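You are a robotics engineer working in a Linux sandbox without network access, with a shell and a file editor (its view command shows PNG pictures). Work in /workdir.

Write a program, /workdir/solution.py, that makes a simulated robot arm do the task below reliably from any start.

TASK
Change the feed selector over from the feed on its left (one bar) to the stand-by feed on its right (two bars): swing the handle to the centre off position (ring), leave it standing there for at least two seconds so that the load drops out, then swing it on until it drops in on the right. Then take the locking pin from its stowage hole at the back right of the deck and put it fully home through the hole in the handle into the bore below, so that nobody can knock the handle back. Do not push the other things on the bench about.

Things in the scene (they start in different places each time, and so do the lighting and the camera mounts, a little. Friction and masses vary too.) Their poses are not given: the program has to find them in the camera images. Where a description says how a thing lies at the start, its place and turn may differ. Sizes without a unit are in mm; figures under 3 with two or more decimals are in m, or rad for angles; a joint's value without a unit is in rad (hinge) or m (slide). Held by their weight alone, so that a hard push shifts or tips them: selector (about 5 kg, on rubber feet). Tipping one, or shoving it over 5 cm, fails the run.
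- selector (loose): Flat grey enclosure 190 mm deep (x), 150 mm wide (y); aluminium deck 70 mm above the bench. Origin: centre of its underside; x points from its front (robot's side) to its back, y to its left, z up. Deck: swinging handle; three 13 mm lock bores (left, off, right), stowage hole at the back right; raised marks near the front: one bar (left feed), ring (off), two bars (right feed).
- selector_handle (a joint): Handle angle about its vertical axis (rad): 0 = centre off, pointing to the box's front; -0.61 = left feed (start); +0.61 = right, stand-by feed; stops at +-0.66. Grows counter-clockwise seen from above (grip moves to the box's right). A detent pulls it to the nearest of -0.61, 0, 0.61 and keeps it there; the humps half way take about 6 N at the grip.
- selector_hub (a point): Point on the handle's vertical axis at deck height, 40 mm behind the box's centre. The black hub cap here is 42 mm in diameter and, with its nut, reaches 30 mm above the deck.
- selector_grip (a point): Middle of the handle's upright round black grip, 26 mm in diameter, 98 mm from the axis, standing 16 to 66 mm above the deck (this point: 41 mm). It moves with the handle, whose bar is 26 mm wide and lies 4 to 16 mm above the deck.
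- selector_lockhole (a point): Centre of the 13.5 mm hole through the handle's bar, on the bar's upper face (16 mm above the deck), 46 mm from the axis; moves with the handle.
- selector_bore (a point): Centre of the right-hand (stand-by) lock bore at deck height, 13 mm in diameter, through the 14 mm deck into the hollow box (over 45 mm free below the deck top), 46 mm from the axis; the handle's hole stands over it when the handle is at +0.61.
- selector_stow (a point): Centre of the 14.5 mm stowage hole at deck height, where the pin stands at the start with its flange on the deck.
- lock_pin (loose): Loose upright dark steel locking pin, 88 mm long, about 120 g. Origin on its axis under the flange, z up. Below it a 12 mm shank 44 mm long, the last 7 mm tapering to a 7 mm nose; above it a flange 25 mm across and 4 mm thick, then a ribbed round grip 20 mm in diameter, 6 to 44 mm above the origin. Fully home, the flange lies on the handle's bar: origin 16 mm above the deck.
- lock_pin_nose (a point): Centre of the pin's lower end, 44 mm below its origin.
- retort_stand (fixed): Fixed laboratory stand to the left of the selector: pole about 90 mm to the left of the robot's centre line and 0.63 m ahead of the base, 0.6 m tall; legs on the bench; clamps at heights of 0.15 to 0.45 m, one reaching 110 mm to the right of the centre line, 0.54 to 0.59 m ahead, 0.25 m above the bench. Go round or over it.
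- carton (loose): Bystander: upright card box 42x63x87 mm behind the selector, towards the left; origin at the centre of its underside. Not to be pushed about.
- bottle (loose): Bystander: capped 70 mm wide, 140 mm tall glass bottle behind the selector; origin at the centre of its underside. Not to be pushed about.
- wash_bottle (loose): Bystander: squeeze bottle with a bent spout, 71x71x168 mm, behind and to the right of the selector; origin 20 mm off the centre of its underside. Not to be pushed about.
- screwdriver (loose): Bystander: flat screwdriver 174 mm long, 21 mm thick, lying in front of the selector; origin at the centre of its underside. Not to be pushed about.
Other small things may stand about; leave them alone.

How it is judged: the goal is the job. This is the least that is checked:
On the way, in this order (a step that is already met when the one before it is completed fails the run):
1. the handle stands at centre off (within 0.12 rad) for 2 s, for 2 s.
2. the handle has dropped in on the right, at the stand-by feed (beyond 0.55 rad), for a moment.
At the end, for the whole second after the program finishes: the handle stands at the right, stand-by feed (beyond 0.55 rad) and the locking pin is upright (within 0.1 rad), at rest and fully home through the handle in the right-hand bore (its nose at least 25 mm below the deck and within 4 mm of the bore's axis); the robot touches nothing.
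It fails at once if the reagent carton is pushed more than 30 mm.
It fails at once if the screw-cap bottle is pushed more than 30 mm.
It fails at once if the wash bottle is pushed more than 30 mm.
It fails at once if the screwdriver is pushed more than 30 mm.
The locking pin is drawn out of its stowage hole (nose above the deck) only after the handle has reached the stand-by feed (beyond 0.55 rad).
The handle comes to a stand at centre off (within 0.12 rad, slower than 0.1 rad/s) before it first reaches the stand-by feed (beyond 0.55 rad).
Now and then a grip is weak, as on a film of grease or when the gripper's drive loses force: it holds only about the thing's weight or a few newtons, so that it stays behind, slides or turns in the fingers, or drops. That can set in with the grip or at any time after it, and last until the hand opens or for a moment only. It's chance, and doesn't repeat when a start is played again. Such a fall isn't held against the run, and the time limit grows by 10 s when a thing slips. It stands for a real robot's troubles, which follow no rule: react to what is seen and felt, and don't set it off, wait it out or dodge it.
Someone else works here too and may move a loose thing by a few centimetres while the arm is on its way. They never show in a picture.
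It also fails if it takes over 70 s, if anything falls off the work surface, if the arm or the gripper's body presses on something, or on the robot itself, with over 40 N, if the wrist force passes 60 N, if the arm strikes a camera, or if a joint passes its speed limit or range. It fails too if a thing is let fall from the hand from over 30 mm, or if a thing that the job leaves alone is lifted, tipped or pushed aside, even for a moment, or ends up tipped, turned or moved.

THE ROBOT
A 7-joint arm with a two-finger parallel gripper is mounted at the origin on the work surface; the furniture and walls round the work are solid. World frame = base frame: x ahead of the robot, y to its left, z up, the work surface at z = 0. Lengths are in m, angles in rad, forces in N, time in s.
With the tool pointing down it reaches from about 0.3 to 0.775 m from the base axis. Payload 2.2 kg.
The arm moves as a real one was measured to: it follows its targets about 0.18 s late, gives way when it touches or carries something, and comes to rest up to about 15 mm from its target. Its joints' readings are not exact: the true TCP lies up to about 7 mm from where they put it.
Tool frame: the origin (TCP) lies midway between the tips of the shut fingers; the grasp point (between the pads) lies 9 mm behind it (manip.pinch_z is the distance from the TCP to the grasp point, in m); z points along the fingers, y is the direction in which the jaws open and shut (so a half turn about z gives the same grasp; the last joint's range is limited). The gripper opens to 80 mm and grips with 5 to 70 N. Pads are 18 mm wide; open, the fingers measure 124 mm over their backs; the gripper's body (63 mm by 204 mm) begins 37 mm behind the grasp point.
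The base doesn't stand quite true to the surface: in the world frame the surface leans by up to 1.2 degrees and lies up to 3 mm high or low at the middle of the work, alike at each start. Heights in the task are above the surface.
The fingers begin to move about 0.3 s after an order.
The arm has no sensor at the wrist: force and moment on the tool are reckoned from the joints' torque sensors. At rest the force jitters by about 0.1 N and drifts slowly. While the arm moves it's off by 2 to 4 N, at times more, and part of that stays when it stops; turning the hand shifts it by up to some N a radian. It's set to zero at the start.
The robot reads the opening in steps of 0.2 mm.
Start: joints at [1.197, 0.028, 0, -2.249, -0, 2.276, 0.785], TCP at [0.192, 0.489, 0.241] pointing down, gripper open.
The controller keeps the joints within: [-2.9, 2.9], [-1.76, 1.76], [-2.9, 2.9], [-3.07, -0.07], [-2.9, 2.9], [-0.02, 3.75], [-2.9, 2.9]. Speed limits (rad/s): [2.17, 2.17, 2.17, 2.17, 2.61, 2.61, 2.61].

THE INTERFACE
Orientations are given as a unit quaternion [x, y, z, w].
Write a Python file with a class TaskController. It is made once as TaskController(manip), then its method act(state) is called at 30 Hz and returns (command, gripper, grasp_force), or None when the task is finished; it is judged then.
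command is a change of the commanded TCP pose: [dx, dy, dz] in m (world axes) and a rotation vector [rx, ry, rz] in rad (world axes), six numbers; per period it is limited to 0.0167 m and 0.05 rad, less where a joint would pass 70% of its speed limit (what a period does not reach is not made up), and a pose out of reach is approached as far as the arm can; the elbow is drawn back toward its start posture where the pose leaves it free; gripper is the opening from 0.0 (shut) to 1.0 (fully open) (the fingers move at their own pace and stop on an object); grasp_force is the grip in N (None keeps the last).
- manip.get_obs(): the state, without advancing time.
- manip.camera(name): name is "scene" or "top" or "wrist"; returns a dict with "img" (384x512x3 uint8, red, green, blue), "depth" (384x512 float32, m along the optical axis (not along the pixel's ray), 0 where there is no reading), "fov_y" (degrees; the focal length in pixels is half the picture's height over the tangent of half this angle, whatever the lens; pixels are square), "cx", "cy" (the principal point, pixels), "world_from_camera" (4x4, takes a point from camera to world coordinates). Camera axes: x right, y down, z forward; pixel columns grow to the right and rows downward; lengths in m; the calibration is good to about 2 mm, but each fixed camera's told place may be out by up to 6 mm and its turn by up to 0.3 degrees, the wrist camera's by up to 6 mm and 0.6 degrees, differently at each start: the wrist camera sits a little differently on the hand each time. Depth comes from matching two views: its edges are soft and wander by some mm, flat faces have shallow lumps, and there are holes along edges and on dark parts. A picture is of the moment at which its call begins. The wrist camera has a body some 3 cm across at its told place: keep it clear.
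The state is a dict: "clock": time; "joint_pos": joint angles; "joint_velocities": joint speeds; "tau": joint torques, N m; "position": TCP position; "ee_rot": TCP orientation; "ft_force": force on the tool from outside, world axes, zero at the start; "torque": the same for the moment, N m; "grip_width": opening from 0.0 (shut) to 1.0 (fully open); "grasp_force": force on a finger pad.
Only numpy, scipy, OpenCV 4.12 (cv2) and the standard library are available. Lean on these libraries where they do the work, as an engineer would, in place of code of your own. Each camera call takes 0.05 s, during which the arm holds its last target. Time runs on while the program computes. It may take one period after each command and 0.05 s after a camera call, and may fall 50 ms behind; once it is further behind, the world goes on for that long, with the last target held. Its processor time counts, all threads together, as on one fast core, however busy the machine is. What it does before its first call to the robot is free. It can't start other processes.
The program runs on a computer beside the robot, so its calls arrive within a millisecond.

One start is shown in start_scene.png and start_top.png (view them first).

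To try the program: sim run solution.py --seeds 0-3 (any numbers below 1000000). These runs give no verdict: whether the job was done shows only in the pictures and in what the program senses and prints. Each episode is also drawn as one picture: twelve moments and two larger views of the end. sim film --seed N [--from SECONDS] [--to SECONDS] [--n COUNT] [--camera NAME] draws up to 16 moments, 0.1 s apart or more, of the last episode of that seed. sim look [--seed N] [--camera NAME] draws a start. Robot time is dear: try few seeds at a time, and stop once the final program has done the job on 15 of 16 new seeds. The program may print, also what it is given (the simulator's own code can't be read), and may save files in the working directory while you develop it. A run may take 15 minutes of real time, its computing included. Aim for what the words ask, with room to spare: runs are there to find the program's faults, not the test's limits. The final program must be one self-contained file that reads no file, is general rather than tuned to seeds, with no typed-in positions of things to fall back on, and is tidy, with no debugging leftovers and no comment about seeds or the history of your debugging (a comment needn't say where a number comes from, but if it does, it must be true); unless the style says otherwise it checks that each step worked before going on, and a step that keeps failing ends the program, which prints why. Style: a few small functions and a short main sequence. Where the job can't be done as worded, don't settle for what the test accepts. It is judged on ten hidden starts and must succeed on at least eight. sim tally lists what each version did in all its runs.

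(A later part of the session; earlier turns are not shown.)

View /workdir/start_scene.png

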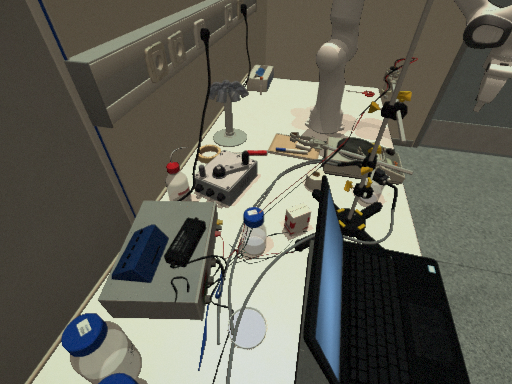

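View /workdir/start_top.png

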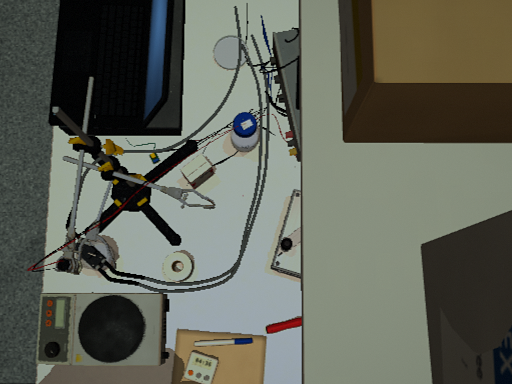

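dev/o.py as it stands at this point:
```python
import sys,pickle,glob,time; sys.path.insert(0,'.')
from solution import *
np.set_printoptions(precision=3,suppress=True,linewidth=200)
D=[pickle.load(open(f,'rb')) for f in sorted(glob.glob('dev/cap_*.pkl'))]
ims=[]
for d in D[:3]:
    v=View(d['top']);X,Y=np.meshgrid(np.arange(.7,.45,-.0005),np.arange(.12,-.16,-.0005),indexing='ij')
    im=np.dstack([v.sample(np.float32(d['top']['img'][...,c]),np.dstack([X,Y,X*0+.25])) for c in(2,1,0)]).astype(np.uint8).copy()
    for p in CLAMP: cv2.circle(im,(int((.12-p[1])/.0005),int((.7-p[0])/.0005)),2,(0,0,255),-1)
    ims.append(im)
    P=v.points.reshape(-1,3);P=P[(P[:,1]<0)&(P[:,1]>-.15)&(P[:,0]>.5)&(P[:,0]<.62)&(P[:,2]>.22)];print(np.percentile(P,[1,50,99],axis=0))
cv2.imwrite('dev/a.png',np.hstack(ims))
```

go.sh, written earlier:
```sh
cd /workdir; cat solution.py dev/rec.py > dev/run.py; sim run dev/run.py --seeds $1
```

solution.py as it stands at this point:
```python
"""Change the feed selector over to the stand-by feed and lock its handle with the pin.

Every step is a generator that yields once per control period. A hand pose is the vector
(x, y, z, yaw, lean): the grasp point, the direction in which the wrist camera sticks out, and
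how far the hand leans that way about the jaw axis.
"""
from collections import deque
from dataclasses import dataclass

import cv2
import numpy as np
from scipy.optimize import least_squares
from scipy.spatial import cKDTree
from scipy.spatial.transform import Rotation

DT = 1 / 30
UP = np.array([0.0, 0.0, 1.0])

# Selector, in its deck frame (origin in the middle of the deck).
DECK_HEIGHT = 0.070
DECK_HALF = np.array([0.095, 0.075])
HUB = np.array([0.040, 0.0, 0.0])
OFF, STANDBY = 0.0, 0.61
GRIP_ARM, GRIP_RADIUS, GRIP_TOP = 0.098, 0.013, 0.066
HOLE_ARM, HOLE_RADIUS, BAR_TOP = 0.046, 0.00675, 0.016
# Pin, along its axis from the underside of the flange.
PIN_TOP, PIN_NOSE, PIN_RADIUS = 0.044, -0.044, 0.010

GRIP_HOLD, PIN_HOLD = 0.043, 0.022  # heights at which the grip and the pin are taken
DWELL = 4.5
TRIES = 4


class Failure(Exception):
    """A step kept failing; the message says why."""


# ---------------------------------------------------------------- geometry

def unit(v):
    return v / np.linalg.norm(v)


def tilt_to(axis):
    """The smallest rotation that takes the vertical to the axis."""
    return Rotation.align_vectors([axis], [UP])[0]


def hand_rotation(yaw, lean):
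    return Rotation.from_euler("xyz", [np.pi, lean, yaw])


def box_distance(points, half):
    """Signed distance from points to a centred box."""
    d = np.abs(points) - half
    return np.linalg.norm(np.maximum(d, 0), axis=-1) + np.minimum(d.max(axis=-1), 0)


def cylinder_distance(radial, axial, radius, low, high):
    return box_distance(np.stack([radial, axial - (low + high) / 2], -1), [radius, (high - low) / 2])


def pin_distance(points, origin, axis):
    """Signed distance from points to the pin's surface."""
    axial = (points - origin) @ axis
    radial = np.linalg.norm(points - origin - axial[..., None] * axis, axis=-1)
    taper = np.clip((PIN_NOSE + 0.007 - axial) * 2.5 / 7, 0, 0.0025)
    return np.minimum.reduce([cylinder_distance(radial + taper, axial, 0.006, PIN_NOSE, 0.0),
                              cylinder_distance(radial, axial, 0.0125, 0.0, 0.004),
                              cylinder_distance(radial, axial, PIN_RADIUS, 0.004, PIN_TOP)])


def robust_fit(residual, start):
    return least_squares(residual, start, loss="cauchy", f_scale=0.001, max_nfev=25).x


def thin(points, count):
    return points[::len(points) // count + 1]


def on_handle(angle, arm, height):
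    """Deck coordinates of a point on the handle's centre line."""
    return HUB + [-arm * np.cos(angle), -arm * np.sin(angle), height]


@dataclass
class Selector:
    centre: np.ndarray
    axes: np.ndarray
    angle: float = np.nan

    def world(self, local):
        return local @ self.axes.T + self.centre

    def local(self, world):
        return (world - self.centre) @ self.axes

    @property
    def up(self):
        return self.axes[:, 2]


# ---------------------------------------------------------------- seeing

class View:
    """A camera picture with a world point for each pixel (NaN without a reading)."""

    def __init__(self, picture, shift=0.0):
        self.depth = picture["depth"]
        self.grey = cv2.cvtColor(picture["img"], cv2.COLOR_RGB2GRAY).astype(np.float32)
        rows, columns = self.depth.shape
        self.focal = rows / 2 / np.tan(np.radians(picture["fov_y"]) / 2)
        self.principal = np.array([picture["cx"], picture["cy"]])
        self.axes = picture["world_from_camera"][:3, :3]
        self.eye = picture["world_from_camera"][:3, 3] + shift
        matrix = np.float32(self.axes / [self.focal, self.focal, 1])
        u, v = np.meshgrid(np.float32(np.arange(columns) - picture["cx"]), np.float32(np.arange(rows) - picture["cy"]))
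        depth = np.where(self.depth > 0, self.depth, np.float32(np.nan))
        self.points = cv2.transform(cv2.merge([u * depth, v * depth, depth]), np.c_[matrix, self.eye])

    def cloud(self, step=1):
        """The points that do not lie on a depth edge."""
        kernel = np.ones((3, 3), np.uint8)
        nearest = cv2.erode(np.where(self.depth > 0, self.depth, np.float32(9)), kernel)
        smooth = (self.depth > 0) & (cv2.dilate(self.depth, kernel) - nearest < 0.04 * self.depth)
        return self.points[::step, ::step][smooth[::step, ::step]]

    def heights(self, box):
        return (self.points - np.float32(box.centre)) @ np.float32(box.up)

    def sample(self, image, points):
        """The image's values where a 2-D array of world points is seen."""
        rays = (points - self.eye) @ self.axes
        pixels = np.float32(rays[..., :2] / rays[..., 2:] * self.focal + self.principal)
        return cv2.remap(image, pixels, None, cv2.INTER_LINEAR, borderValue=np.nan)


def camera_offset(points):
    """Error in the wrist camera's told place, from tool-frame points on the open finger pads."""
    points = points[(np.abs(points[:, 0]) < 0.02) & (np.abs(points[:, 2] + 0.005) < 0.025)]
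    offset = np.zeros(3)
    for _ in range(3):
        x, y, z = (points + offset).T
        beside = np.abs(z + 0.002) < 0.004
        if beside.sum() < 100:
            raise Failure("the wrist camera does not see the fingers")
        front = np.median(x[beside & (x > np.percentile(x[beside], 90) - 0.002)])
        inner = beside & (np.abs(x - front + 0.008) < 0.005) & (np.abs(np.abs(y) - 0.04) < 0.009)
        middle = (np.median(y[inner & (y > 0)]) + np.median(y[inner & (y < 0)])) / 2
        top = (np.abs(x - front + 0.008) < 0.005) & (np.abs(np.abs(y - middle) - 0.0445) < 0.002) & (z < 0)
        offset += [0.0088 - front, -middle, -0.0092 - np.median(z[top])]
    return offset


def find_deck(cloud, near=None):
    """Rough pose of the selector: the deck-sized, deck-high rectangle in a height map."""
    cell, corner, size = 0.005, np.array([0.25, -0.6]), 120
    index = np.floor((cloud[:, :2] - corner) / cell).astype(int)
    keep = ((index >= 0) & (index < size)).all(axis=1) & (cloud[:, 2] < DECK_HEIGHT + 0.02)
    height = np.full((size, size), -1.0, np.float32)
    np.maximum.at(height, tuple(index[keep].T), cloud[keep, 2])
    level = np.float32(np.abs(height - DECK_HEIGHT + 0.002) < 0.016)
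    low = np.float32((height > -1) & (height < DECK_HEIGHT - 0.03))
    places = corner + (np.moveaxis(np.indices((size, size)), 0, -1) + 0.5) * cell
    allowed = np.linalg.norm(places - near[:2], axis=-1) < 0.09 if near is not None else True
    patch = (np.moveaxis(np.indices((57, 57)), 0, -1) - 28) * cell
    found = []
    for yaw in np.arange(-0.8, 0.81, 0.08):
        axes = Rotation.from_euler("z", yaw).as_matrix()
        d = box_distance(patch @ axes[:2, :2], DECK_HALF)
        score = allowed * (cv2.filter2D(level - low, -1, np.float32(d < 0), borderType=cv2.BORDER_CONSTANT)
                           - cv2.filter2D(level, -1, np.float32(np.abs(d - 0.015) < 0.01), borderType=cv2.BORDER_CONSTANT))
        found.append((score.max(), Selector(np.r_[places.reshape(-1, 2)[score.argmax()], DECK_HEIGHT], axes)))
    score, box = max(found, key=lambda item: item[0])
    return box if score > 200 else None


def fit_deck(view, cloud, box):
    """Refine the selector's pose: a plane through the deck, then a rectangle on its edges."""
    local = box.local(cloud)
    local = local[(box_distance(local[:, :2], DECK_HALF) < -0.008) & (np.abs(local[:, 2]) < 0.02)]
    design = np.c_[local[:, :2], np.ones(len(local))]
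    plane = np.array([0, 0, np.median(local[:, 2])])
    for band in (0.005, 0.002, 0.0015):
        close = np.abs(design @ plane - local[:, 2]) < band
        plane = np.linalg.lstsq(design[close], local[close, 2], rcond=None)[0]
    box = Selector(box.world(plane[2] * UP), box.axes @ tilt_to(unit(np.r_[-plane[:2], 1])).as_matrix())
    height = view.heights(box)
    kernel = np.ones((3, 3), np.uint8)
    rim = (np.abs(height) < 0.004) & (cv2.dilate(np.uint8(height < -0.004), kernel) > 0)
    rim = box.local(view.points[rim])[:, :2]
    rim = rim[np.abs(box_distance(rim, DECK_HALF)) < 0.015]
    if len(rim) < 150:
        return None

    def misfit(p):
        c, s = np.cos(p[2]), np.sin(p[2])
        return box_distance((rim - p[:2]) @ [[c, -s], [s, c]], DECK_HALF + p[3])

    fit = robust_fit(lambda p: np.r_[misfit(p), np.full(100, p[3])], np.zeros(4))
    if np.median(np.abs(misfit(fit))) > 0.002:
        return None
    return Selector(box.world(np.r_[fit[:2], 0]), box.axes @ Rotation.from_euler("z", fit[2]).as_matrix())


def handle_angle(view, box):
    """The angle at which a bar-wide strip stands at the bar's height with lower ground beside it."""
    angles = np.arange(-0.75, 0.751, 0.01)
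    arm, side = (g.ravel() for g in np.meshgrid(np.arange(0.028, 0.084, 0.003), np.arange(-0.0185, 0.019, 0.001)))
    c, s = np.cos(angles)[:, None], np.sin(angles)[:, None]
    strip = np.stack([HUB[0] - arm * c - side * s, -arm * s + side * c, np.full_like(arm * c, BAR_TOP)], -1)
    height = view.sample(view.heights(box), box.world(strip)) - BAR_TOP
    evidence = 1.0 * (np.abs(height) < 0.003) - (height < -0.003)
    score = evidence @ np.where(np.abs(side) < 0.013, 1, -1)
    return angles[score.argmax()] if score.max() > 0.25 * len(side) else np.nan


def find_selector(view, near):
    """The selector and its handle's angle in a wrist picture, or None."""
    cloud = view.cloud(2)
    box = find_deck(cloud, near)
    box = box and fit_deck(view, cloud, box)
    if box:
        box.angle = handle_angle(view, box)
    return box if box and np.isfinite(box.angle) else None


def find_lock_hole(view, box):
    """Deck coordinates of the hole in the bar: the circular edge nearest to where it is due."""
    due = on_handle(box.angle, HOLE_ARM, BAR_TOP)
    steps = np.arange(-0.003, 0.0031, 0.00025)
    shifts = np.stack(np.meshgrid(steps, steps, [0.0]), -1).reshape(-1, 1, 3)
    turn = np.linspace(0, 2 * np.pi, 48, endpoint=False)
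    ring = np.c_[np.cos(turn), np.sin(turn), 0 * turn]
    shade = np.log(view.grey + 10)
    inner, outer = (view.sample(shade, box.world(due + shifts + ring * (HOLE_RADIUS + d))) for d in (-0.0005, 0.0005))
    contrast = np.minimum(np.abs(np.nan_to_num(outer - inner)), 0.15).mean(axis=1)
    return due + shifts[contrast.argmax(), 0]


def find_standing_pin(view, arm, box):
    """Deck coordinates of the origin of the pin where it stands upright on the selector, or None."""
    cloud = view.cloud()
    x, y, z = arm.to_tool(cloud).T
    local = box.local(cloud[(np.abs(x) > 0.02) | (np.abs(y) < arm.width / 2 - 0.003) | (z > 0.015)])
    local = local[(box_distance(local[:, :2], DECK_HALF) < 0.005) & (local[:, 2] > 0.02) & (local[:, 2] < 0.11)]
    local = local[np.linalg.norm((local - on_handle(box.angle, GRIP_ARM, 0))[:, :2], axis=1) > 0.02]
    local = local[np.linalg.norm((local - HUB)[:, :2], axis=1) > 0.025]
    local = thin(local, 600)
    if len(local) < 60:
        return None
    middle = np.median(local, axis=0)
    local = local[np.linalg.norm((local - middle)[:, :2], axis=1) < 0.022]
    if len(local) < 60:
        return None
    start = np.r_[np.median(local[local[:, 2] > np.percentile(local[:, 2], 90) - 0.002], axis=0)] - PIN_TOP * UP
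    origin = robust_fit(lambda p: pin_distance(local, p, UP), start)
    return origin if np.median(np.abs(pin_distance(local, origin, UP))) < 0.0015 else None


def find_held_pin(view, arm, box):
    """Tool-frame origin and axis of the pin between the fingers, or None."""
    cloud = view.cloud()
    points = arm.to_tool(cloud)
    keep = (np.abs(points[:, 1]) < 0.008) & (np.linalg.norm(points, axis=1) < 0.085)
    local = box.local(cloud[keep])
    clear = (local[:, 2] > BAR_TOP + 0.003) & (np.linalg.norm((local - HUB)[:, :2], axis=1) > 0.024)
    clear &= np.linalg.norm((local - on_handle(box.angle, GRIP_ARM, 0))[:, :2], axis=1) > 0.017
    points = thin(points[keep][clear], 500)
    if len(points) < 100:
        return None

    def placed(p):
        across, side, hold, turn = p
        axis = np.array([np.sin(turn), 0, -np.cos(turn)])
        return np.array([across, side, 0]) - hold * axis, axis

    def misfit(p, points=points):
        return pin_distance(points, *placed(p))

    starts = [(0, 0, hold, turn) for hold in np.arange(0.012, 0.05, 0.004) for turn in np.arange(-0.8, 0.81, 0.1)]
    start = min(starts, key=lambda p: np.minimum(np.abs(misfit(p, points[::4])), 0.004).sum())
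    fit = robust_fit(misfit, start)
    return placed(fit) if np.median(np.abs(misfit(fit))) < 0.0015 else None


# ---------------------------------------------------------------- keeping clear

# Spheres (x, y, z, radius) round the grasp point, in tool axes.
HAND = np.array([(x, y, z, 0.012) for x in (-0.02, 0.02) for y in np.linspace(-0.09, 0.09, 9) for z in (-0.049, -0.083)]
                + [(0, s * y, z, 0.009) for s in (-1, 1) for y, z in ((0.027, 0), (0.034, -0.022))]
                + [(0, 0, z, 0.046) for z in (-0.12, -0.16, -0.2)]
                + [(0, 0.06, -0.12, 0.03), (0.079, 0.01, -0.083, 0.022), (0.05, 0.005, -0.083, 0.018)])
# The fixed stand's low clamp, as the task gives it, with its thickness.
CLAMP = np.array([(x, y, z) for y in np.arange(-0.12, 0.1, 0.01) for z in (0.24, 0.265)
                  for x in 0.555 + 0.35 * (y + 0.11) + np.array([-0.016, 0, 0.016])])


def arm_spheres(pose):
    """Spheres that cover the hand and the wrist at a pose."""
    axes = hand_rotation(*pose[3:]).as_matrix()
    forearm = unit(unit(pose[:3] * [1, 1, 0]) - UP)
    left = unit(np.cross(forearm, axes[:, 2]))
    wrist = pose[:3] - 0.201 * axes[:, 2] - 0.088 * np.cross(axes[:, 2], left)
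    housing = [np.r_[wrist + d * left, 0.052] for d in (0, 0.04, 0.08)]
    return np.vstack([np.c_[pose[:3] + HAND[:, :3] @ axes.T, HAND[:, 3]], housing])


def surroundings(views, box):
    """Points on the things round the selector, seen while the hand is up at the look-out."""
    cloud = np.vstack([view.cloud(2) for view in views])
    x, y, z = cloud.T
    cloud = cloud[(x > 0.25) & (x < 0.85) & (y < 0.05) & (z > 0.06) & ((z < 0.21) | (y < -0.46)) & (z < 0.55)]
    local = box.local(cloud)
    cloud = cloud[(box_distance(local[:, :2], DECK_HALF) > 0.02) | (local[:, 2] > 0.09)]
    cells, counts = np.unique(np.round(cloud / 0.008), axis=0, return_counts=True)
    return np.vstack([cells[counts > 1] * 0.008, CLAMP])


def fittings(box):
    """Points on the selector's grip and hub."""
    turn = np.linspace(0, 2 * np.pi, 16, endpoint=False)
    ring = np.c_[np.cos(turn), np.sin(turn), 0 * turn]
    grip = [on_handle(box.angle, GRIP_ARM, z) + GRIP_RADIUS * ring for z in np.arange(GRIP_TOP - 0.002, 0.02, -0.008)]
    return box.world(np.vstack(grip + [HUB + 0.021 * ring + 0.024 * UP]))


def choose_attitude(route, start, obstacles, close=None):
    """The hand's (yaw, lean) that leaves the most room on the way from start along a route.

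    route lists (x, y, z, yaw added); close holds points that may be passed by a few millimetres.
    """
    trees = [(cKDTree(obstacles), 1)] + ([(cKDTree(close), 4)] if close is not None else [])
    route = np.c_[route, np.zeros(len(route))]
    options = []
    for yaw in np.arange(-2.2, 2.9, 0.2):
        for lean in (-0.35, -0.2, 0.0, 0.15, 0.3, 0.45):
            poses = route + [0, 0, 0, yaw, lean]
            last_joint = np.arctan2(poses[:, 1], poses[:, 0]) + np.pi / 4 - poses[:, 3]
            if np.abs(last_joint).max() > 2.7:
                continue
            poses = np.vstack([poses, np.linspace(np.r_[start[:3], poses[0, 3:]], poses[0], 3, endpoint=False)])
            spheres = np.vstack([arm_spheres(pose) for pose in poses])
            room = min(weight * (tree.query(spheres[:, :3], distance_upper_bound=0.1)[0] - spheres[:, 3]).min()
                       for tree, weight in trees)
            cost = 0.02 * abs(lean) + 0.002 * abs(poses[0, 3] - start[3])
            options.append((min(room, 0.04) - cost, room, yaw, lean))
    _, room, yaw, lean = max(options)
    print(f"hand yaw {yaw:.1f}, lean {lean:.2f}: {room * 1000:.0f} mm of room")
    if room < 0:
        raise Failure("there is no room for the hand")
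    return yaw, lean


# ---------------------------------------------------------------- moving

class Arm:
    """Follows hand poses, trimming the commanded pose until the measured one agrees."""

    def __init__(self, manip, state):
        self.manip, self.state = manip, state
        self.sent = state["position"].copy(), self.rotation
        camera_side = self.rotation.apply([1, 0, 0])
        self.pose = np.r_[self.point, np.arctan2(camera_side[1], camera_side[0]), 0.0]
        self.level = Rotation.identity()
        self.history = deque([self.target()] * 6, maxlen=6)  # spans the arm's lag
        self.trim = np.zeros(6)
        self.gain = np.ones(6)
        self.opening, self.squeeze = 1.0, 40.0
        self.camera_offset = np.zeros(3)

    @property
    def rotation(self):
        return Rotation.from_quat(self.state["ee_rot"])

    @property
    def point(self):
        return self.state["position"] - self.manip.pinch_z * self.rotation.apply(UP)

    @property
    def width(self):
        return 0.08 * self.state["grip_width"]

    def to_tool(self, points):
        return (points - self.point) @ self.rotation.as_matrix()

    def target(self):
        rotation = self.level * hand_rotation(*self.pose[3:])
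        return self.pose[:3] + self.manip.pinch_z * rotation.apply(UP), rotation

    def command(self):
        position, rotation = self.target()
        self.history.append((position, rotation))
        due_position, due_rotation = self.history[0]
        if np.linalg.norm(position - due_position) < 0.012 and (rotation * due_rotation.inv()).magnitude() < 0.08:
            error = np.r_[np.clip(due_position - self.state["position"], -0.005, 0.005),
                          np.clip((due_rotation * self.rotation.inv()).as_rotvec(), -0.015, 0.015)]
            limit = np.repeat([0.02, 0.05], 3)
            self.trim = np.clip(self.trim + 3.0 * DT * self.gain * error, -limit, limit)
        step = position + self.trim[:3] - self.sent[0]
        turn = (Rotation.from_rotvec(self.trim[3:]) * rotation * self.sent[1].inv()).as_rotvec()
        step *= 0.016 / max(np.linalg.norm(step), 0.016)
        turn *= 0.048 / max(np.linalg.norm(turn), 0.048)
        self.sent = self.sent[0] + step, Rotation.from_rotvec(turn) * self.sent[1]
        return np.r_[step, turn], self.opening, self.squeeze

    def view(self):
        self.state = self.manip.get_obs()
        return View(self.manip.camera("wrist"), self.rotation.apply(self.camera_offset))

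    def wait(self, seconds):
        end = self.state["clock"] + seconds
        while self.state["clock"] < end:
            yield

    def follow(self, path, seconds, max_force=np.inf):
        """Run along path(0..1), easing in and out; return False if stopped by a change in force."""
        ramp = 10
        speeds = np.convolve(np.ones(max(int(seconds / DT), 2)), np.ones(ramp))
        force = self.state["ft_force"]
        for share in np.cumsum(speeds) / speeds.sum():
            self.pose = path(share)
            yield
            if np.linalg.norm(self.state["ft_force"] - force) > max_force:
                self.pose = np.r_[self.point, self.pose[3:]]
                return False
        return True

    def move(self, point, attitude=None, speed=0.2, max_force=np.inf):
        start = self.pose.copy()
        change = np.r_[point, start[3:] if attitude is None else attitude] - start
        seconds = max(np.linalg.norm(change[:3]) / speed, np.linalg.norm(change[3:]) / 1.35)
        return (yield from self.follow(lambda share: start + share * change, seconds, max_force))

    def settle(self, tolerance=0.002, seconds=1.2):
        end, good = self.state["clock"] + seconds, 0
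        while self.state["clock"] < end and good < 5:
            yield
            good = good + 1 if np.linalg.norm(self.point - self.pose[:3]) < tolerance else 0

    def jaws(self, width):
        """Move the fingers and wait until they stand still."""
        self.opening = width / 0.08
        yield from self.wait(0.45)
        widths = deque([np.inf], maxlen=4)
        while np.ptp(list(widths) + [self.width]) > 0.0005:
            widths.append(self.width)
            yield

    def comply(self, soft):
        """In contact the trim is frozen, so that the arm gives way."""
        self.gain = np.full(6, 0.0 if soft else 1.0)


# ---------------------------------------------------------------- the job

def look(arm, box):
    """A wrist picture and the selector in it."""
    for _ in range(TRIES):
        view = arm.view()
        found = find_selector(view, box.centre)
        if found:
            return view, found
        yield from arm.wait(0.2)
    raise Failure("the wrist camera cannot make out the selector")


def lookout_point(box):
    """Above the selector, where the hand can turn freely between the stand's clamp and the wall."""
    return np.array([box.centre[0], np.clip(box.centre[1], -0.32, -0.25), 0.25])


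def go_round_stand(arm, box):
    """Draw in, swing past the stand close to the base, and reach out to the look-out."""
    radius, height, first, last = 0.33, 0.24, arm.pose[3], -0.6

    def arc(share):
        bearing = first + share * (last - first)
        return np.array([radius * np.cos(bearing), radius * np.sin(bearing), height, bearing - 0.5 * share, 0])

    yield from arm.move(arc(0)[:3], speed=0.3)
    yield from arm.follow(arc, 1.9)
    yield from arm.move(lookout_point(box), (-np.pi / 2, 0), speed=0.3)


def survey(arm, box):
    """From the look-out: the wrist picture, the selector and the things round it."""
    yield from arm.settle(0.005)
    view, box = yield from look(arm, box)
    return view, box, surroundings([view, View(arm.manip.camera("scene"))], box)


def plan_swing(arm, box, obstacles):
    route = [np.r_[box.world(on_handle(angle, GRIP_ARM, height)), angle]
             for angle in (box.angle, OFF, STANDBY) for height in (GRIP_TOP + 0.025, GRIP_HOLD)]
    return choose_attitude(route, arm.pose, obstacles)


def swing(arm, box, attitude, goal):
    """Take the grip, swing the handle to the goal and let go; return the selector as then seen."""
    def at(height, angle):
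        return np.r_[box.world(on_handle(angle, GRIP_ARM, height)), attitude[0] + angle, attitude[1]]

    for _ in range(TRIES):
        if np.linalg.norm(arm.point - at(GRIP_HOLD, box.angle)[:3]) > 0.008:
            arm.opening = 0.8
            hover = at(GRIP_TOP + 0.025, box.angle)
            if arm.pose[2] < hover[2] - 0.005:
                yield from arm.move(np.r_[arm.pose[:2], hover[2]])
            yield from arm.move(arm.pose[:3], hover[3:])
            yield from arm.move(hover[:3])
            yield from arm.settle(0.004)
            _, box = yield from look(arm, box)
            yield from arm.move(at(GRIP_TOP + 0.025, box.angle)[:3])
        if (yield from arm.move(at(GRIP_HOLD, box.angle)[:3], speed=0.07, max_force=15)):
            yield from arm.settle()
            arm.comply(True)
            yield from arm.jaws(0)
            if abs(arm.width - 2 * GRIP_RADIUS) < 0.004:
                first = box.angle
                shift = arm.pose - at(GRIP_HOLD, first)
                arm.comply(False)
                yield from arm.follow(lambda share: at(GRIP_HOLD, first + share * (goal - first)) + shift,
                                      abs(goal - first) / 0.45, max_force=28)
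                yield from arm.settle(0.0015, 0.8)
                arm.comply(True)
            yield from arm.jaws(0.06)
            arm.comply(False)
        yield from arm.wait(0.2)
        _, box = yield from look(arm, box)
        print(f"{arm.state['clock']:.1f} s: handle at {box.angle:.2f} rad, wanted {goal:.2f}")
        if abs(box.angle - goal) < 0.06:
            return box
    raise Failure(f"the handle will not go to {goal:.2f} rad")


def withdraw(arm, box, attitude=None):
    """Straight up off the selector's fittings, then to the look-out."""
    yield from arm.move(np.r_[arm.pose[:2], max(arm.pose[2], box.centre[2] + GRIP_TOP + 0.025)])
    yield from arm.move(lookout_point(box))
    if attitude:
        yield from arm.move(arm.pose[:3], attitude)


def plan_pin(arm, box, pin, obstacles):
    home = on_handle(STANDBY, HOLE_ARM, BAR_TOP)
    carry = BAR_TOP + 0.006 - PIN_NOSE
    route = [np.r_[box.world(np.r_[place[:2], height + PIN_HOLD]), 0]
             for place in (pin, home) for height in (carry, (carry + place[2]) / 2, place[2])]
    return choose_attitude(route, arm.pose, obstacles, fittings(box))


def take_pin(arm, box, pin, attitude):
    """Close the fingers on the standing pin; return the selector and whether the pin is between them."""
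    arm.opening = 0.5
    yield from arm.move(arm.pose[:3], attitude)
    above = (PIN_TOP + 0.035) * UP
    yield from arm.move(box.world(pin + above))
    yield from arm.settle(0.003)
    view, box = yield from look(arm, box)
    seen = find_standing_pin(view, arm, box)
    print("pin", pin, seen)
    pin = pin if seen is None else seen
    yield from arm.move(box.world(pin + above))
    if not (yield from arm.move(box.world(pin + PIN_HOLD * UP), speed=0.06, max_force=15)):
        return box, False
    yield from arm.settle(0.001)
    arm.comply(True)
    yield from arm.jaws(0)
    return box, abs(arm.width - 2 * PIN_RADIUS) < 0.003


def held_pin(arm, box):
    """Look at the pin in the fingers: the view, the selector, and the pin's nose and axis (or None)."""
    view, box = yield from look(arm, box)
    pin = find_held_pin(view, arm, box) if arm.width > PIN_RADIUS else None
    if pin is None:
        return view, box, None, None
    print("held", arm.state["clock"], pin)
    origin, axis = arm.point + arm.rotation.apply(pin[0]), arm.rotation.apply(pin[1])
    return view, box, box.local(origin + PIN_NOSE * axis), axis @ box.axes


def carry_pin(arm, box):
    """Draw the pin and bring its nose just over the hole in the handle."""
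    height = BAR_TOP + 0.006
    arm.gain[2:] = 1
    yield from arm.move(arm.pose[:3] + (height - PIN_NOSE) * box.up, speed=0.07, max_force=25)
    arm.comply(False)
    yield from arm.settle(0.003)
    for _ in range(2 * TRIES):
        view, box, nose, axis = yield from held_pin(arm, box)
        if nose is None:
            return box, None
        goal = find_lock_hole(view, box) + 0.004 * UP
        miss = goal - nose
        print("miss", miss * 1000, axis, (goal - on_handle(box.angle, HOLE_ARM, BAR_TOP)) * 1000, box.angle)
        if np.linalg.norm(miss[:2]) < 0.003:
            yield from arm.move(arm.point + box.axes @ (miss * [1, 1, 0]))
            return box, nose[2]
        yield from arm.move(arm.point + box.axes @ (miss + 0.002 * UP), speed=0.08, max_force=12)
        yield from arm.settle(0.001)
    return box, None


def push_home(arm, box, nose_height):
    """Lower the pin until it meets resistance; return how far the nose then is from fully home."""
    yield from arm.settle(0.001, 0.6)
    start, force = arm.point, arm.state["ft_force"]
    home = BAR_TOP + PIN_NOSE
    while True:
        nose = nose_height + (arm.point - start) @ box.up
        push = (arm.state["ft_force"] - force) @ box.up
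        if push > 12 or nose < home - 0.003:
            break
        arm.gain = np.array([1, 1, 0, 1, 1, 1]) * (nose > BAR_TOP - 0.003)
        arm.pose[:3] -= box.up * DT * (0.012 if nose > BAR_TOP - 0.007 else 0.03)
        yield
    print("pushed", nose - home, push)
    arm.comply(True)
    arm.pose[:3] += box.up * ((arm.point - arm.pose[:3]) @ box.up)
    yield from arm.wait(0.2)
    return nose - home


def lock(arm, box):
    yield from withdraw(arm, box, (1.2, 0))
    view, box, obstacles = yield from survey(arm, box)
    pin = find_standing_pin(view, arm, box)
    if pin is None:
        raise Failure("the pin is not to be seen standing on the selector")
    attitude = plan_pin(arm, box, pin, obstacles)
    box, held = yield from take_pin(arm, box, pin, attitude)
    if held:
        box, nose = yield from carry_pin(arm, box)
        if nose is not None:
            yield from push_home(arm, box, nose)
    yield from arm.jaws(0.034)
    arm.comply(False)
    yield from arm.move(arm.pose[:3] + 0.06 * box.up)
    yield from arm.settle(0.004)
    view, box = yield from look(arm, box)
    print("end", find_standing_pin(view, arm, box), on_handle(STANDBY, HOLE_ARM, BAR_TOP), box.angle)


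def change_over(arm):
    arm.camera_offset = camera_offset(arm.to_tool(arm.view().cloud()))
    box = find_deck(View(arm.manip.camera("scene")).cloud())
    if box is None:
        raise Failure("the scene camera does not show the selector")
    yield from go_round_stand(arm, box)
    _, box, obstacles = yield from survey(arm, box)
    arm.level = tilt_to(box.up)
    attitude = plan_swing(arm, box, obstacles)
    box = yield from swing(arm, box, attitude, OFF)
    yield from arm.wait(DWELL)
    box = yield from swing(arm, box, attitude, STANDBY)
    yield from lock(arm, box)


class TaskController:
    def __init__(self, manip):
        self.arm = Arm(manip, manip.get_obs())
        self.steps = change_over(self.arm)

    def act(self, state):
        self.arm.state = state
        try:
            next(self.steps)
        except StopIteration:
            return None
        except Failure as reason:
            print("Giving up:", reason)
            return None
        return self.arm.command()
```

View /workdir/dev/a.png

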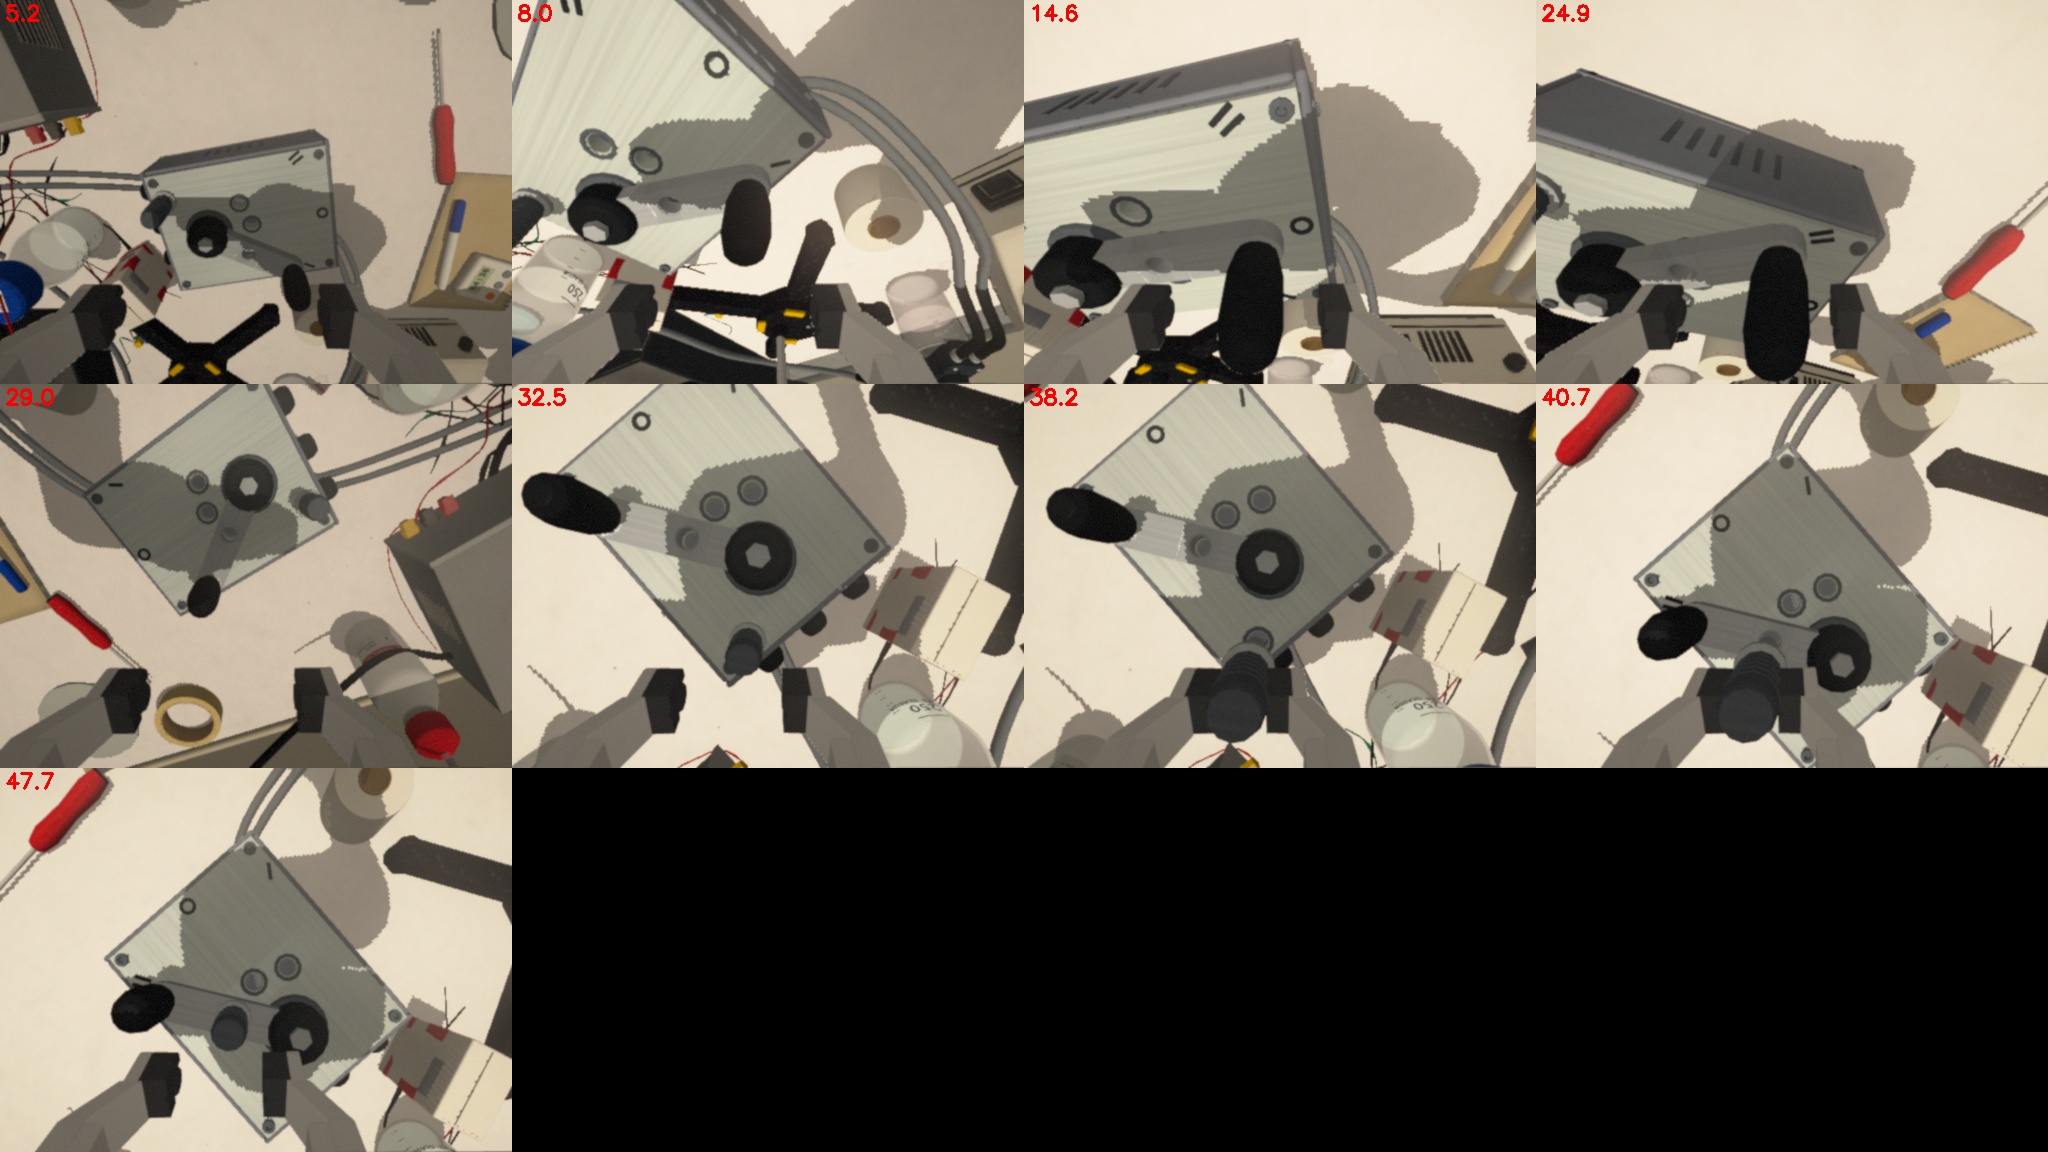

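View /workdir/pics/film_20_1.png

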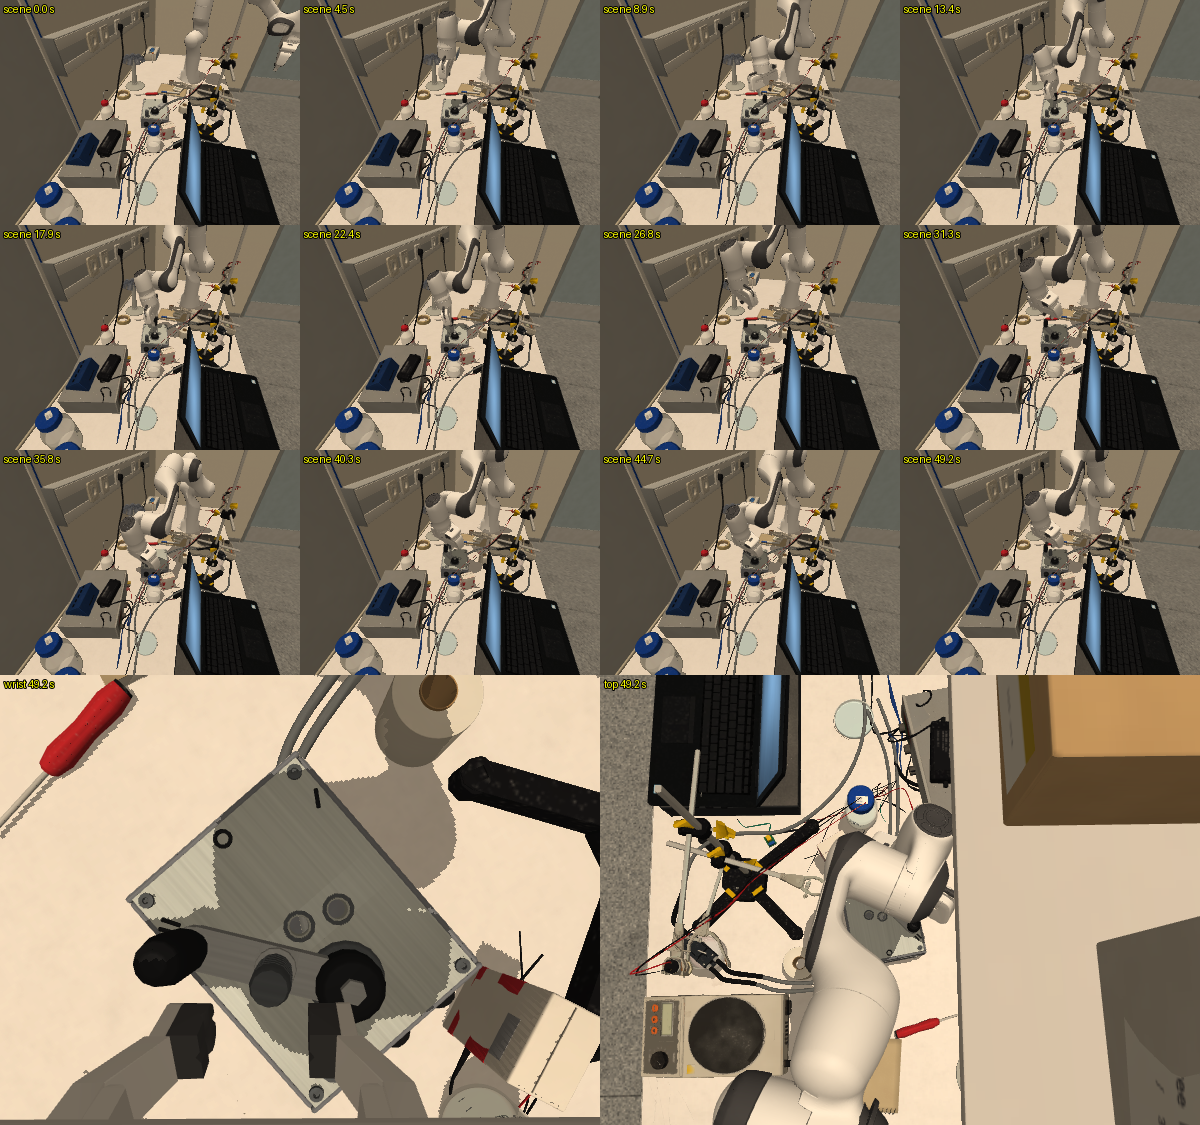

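```bash
cd /workdir; cat > dev/o.py <<'E'
import sys,pickle,glob,numpy as np
from scipy.optimize import nnls
np.set_printoptions(precision=3,suppress=True,linewidth=200)
log=pickle.load(open(sorted(glob.glob('dev/pr_*.pkl'))[0],'rb'))[0][:170]
c=np.array([l['cp'] for l in log]);p=np.array([l['position'] for l in log])
c=np.vstack([[c[0]]*20,c]);p=np.vstack([[p[0]]*20,p])
for a in np.arange(.15,.5,.05):
  for d in(0,1,2,3):
    x=c[0].copy();y=x.copy();E=[]
    for i in range(20,len(c)):
        E.append(p[i]-y); x+=a*(c[i-d]-x); y+=a*(x-y)
    E=np.array(E);print(round(a,2),d,1+d+2*(1-a)/a,np.sqrt((np.diff(E[::3],axis=0)**2).mean())*1000,np.sqrt((E**2).mean())*1000)
E
python3 dev/o.py | sort -k4 -n | head -8
```

```text
0.4 3 6.999999999999998 1.2036452629495449 5.386447445578232
0.35 3 7.714285714285713 1.2575712853251304 6.224017096913147
0.3 2 7.666666666666666 1.3179704425782832 6.252790770719408
0.35 2 6.714285714285713 1.3227640772845566 5.6637945799040645
0.45 3 6.444444444444444 1.3662613863963509 5.941558640242892
0.3 1 6.666666666666666 1.4351314507816122 5.930811322753463
0.25 1 8.0 1.529162494354392 7.250680704438574
0.25 0 7.0 1.538546724538414 6.125088501631674
```

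```bash
cd /workdir; python3 - <<'E'
s=open('solution.py').read()
a=s.index("        self.history = deque([self.target()]");b=s.index("        self.gain = np.ones(6)")
s=s[:a]+"""        self.delayed = deque([self.pose.copy()] * 4, maxlen=4)
        self.lagged = np.array([self.pose, self.pose])
        self.trim, self.error = np.zeros(6), np.zeros(6)
"""+s[b:]
a=s.index("    def target(self):");b=s.index("        step = position + self.trim")
s=s[:a]+'''    def tcp(self, pose):
        rotation = self.level * hand_rotation(*pose[3:])
        return pose[:3] + self.manip.pinch_z * rotation.apply(UP), rotation

    def command(self):
        """The next command. A PI trim acts on the departure from a delay-and-lag model of the arm."""
        position, rotation = self.tcp(self.lagged[1])
        error = np.r_[position - self.state["position"], (rotation * self.rotation.inv()).as_rotvec()]
        error = np.clip(error, -ERROR_LIMIT, ERROR_LIMIT)
        self.trim += self.gain * (5.0 * DT * error + 0.8 * (error - self.error))
        self.trim, self.error = np.clip(self.trim, -3 * ERROR_LIMIT, 3 * ERROR_LIMIT), error
        self.delayed.append(self.pose.copy())
        self.lagged[0] += 0.4 * (self.delayed[0] - self.lagged[0])
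        self.lagged[1] += 0.4 * (self.lagged[0] - self.lagged[1])

        position, rotation = self.tcp(self.pose)
'''+s[b:]
s=s.replace("TRIES = 4\n","TRIES = 4\nERROR_LIMIT = np.repeat([0.007, 0.02], 3)\n")
s=s.replace("cost = 0.02 * abs(lean)","cost = max(0.02 * lean, -0.035 * lean)")
s=s.replace("good < 5","good < 3")
a=s.index("def take_pin");b=s.index("def change_over")
s=s[:a]+'''def take_pin(arm, box, pin):
    """From above the standing pin, close the fingers on it; return whether it is between them."""
    yield from arm.move(box.world(pin + PIN_HOVER * UP))
    if not (yield from arm.move(box.world(pin + PIN_HOLD * UP), speed=0.07, max_force=15)):
        return False
    yield from arm.settle(0.0012, 1.0)
    arm.comply(True)
    yield from arm.jaws(0)
    return abs(arm.width - 2 * PIN_RADIUS) < 0.003


def carry_pin(arm, box, pin):
    """Draw the pin and bring its nose just over the hole in the handle.

    Returns the selector and the nose's height, which is None if the pin was lost or set down.
    """
    taken_at = arm.pose[:3].copy()
    arm.comply(False)
    yield from arm.move(taken_at + (CARRY_HEIGHT - PIN_NOSE - pin[2]) * box.up, speed=0.1, max_force=25)
    yield from arm.wait(0.2)
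    for _ in range(2 * TRIES):
        view, box = yield from look(arm, box)
        held = find_held_pin(view, arm, box) if arm.width > PIN_RADIUS else None
        if held is None:
            print(f"{arm.state['clock']:.1f} s: the pin is not in the fingers")
            return box, None
        origin, axis = held
        nose = box.local(arm.point + arm.rotation.apply(origin + PIN_NOSE * axis))
        up = box.up @ arm.rotation.as_matrix()
        slant = np.arctan2(axis[0], -axis[2]) - np.arctan2(up[0], -up[2])
        miss = np.r_[find_lock_hole(view, box)[:2], CARRY_HEIGHT] - nose
        print("held", round(arm.state["clock"], 1), origin * 1000, round(slant, 3), "miss", miss * 1000)
        if np.linalg.norm(miss[:2]) < 0.003 and abs(slant) < 0.05:
            arm.pose[:3] = arm.point + box.axes @ (miss * [1, 1, 0])
            return box, nose[2]
        if -origin @ axis > PIN_HOLD + 0.008 and np.linalg.norm((nose - pin)[:2]) < 0.004:
            print(f"{arm.state['clock']:.1f} s: the pin slid in the fingers; setting it back")
            yield from arm.move(arm.point + box.axes @ (pin + PIN_NOSE * UP - nose), speed=0.08, max_force=12)
            yield from arm.wait(0.2)
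            return box, None
        if miss[2] > 0.004:
            yield from arm.move(arm.point + miss[2] * box.up, speed=0.08)
        elif abs(slant) >= 0.05:
            yield from arm.move(arm.pose[:3] + 0.005 * box.up, (arm.pose[3], np.clip(arm.pose[4] - slant, -0.6, 0.6)))
        else:
            yield from arm.move(arm.point + box.axes @ miss, speed=0.1, max_force=12)
        yield from arm.settle(0.0015, 0.6)
    raise Failure("the pin cannot be lined up with the hole in the handle")


def push_home(arm, box, nose_height):
    """Lower the pin until it meets resistance; return how far it then is from fully home."""
    start, force, patience = arm.point, arm.state["ft_force"], arm.state["clock"] + 1.5
    end = BAR_TOP + PIN_NOSE
    nose = nose_height
    while (arm.state["ft_force"] - force) @ box.up < 12 and nose > end - 0.003:
        entering = nose > BAR_TOP - 0.003
        arm.gain = np.array([1, 1, 0, 1, 1, 1]) * entering
        lined_up = np.linalg.norm((arm.point - arm.pose[:3])[:2]) < 0.0012 or arm.state["clock"] > patience
        arm.pose[:3] -= box.up * DT * (0.015 * lined_up if entering else 0.04)
        yield
        nose = nose_height + (arm.point - start) @ box.up
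    print("pushed", arm.state["clock"], nose - end)
    arm.comply(True)
    arm.pose[:3] += box.up * ((arm.point - arm.pose[:3]) @ box.up)
    yield from arm.wait(0.2)
    return nose - end


def insert_pin(arm, box, pin):
    """Carry the held pin to the handle and push it in, drawing it back to aim again if it jams."""
    for _ in range(TRIES):
        box, nose_height = yield from carry_pin(arm, box, pin)
        if nose_height is None:
            return
        short = yield from push_home(arm, box, nose_height)
        if short < 0.006:
            return
        print(f"{arm.state['clock']:.1f} s: the pin stopped {short * 1000:.0f} mm short")
        pin = on_handle(STANDBY, HOLE_ARM, BAR_TOP + short)


def is_locked(box, pin):
    return box.angle > 0.55 and np.linalg.norm(pin - on_handle(STANDBY, HOLE_ARM, BAR_TOP)) < 0.003


def lock(arm, box):
    """Move the pin from its stowage hole into the handle, and see that it is home."""
    first_up = box.up
    yield from withdraw(arm, box, (1.2, 0))
    view, box, obstacles = yield from survey(arm, box)
    arm.level = tilt_to(unit(first_up + box.up))
    pin = find_standing_pin(view, arm, box)
    if pin is None:
        raise Failure("the pin is not to be seen standing on the selector")
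    arm.opening = 0.5
    yield from arm.move(arm.pose[:3], plan_pin(arm, box, pin, obstacles))
    yield from arm.move(box.world(pin + PIN_HOVER * UP))
    for attempt in range(TRIES + 1):
        yield from arm.settle(0.004, 0.6)
        view, box = yield from look(arm, box)
        pin = find_standing_pin(view, arm, box)
        print("pin", round(arm.state["clock"], 1), pin, box.angle)
        if pin is None:
            raise Failure("the pin is not to be seen standing on the selector")
        if is_locked(box, pin):
            print(f"{arm.state['clock']:.1f} s: the pin is home")
            return
        if attempt == TRIES:
            raise Failure("the pin will not go home")
        if (yield from take_pin(arm, box, pin)):
            yield from insert_pin(arm, box, pin)
        yield from arm.jaws(0.036)
        arm.comply(False)
        yield from arm.move(np.r_[arm.pose[:2], max(arm.pose[2], box.centre[2] + BAR_TOP + PIN_HOVER)])


'''+s[b:]
s=s.replace("DWELL = 4.5","PIN_HOVER = PIN_TOP + 0.03\nCARRY_HEIGHT = BAR_TOP + 0.005  # of the pin's nose\nDWELL = 4.5")
s=s.replace("    carry = BAR_TOP + 0.006 - PIN_NOSE","    carry = CARRY_HEIGHT - PIN_NOSE")
open('solution.py','w').write(s)
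E
bash dev/go.sh 2-7
```

```text
seed 2: ran (39.82 s, 0.7 s of it while the program computed)
  peaks (forces smoothed over 0.04 s; joint_speed as a share of its limit): {'wrist_N': 14.38, 'joint_speed': 0.58}
  printed:
    hand yaw -1.0, lean 0.30: 38 mm of room
    13.6 s: handle at 0.01 rad, wanted 0.00
    22.9 s: handle at 0.60 rad, wanted 0.61
    hand yaw 1.0, lean 0.00: 28 mm of room
    pin 27.8 [ 0.0756 -0.043   0.0001] 0.6100000000000012
    held 31.8 [ 1.4798 -0.1831 21.5244] -0.001 miss [-75.2825  14.4342   2.2227]
    held 33.1 [ 1.5236 -0.1325 21.5211] -0.003 miss [ 1.5979 -0.0732  0.412 ]
    pushed 36.4833 -0.00011892344202509009
    pin 38.4 [ 0.002  -0.0272  0.0161] 0.6100000000000012
    38.4 s: the pin is home
    dev/rec_215124943.pkl
seed 3: ran (40.5 s, 0.7 s of it while the program computed)
  peaks (forces smoothed over 0.04 s; joint_speed as a share of its limit): {'wrist_N': 9.92, 'joint_speed': 0.58}
  printed:
    hand yaw 0.8, lean 0.30: 26 mm of room
    14.8 s: handle at 0.01 rad, wanted 0.00
    23.9 s: handle at 0.62 rad, wanted 0.61
    hand yaw 1.6, lean 0.00: 15 mm of room
    pin 28.6 [ 0.076  -0.042   0.0001] 0.5900000000000012
    held 32.2 [ 1.8712  0.0989 21.1739] -0.009 miss [-74.1242  14.0731   4.4536]
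    held 32.8 [ 1.8049 -0.0359 21.1727] -0.008 miss [-73.6706  13.8546   0.0836]
    held 34.6 [ 1.9156  0.0979 21.1882] -0.009 miss [ 0.0869 -1.2945 -0.3462]
    pushed 37.2 -0.0005013605572673462
    pin 39.0 [ 0.0024 -0.0274  0.016 ] 0.6100000000000012
    39.0 s: the pin is home
    dev/rec_215119807.pkl
seed 4: ran (30.42 s, 0.47 s of it while the program computed)
  peaks (forces smoothed over 0.04 s; joint_speed as a share of its limit): {'wrist_N': 10.71, 'joint_speed': 0.58}
  printed:
    hand yaw -1.0, lean 0.00: 78 mm of room
    11.8 s: handle at -0.01 rad, wanted 0.00
    24.0 s: handle at 0.60 rad, wanted 0.61
    hand yaw 1.2, lean 0.30: 33 mm of room
    pin 29.0 None 0.6600000000000013
    Giving up: the pin is not to be seen standing on the selector
    dev/rec_215100653.pkl
seed 5: ran (38.25 s, 0.7 s of it while the program computed)
  peaks (forces smoothed over 0.04 s; joint_speed as a share of its limit): {'wrist_N': 13.54, 'joint_speed': 0.58}
  printed:
    hand yaw -1.0, lean 0.00: 41 mm of room
    11.9 s: handle at 0.00 rad, wanted 0.00
    20.8 s: handle at 0.59 rad, wanted 0.61
    hand yaw 1.2, lean 0.15: 28 mm of room
    pin 25.6 [ 0.0771 -0.0448 -0.0002] 0.6400000000000012
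    held 29.8 [ 4.7942  0.1042 21.6077] -0.004 miss [-74.1759  13.5904   2.3004]
    held 31.1 [ 4.7467  0.0024 21.6609] -0.001 miss [-0.5827  1.6676  0.4264]
    pushed 34.8667 -0.000559584392827675
    pin 36.8 [ 0.0023 -0.0277  0.0159] 0.6100000000000012
    36.8 s: the pin is home
    dev/rec_215120010.pkl
seed 6: ran (41.54 s, 0.68 s of it while the program computed)
  peaks (forces smoothed over 0.04 s; joint_speed as a share of its limit): {'wrist_N': 12.34, 'joint_speed': 0.58}
  printed:
    hand yaw -1.0, lean 0.00: inf mm of room
    12.1 s: handle at 0.00 rad, wanted 0.00
    24.4 s: handle at 0.60 rad, wanted 0.61
    hand yaw 1.4, lean 0.30: 28 mm of room
    pin 29.4 [ 0.0784 -0.046  -0.0002] 0.6800000000000013
    held 33.7 [ 6.3307 -0.0509 20.9525] -0.002 miss [-73.5437  16.9312   2.2613]
    held 35.4 [ 6.2994  0.0079 20.9386] -0.002 miss [0.1554 0.2247 0.2257]
    pushed 38.225 -0.0009550306219462228
    pin 40.1 [ 0.0022 -0.0281  0.0158] 0.6000000000000012
    40.1 s: the pin is home
    dev/rec_215192814.pkl
seed 7: ran (36.23 s, 0.28 s of it while the program computed)
  peaks (forces smoothed over 0.04 s; joint_speed as a share of its limit): {'wrist_N': 10.61, 'joint_speed': 0.58}
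  printed:
    hand yaw -1.0, lean 0.00: 49 mm of room
    11.8 s: handle at 0.00 rad, wanted 0.00
    24.1 s: handle at 0.61 rad, wanted 0.61
    hand yaw -0.2, lean 0.00: 34 mm of room
    pin 29.8 [ 0.0757 -0.0416 -0.0001] 0.6200000000000012
    Giving up: the wrist camera cannot make out the selector
    dev/rec_215207132.pkl
seed 2 drawn, picture: /workdir/pics/film_26_2.png
seed 3 drawn, picture: /workdir/pics/film_26_3.png
seed 4 drawn, picture: /workdir/pics/film_26_4.png
seed 5 drawn, picture: /workdir/pics/film_26_5.png
seed 6 drawn, picture: /workdir/pics/film_26_6.png
seed 7 drawn, picture: /workdir/pics/film_26_7.png
6 run
```

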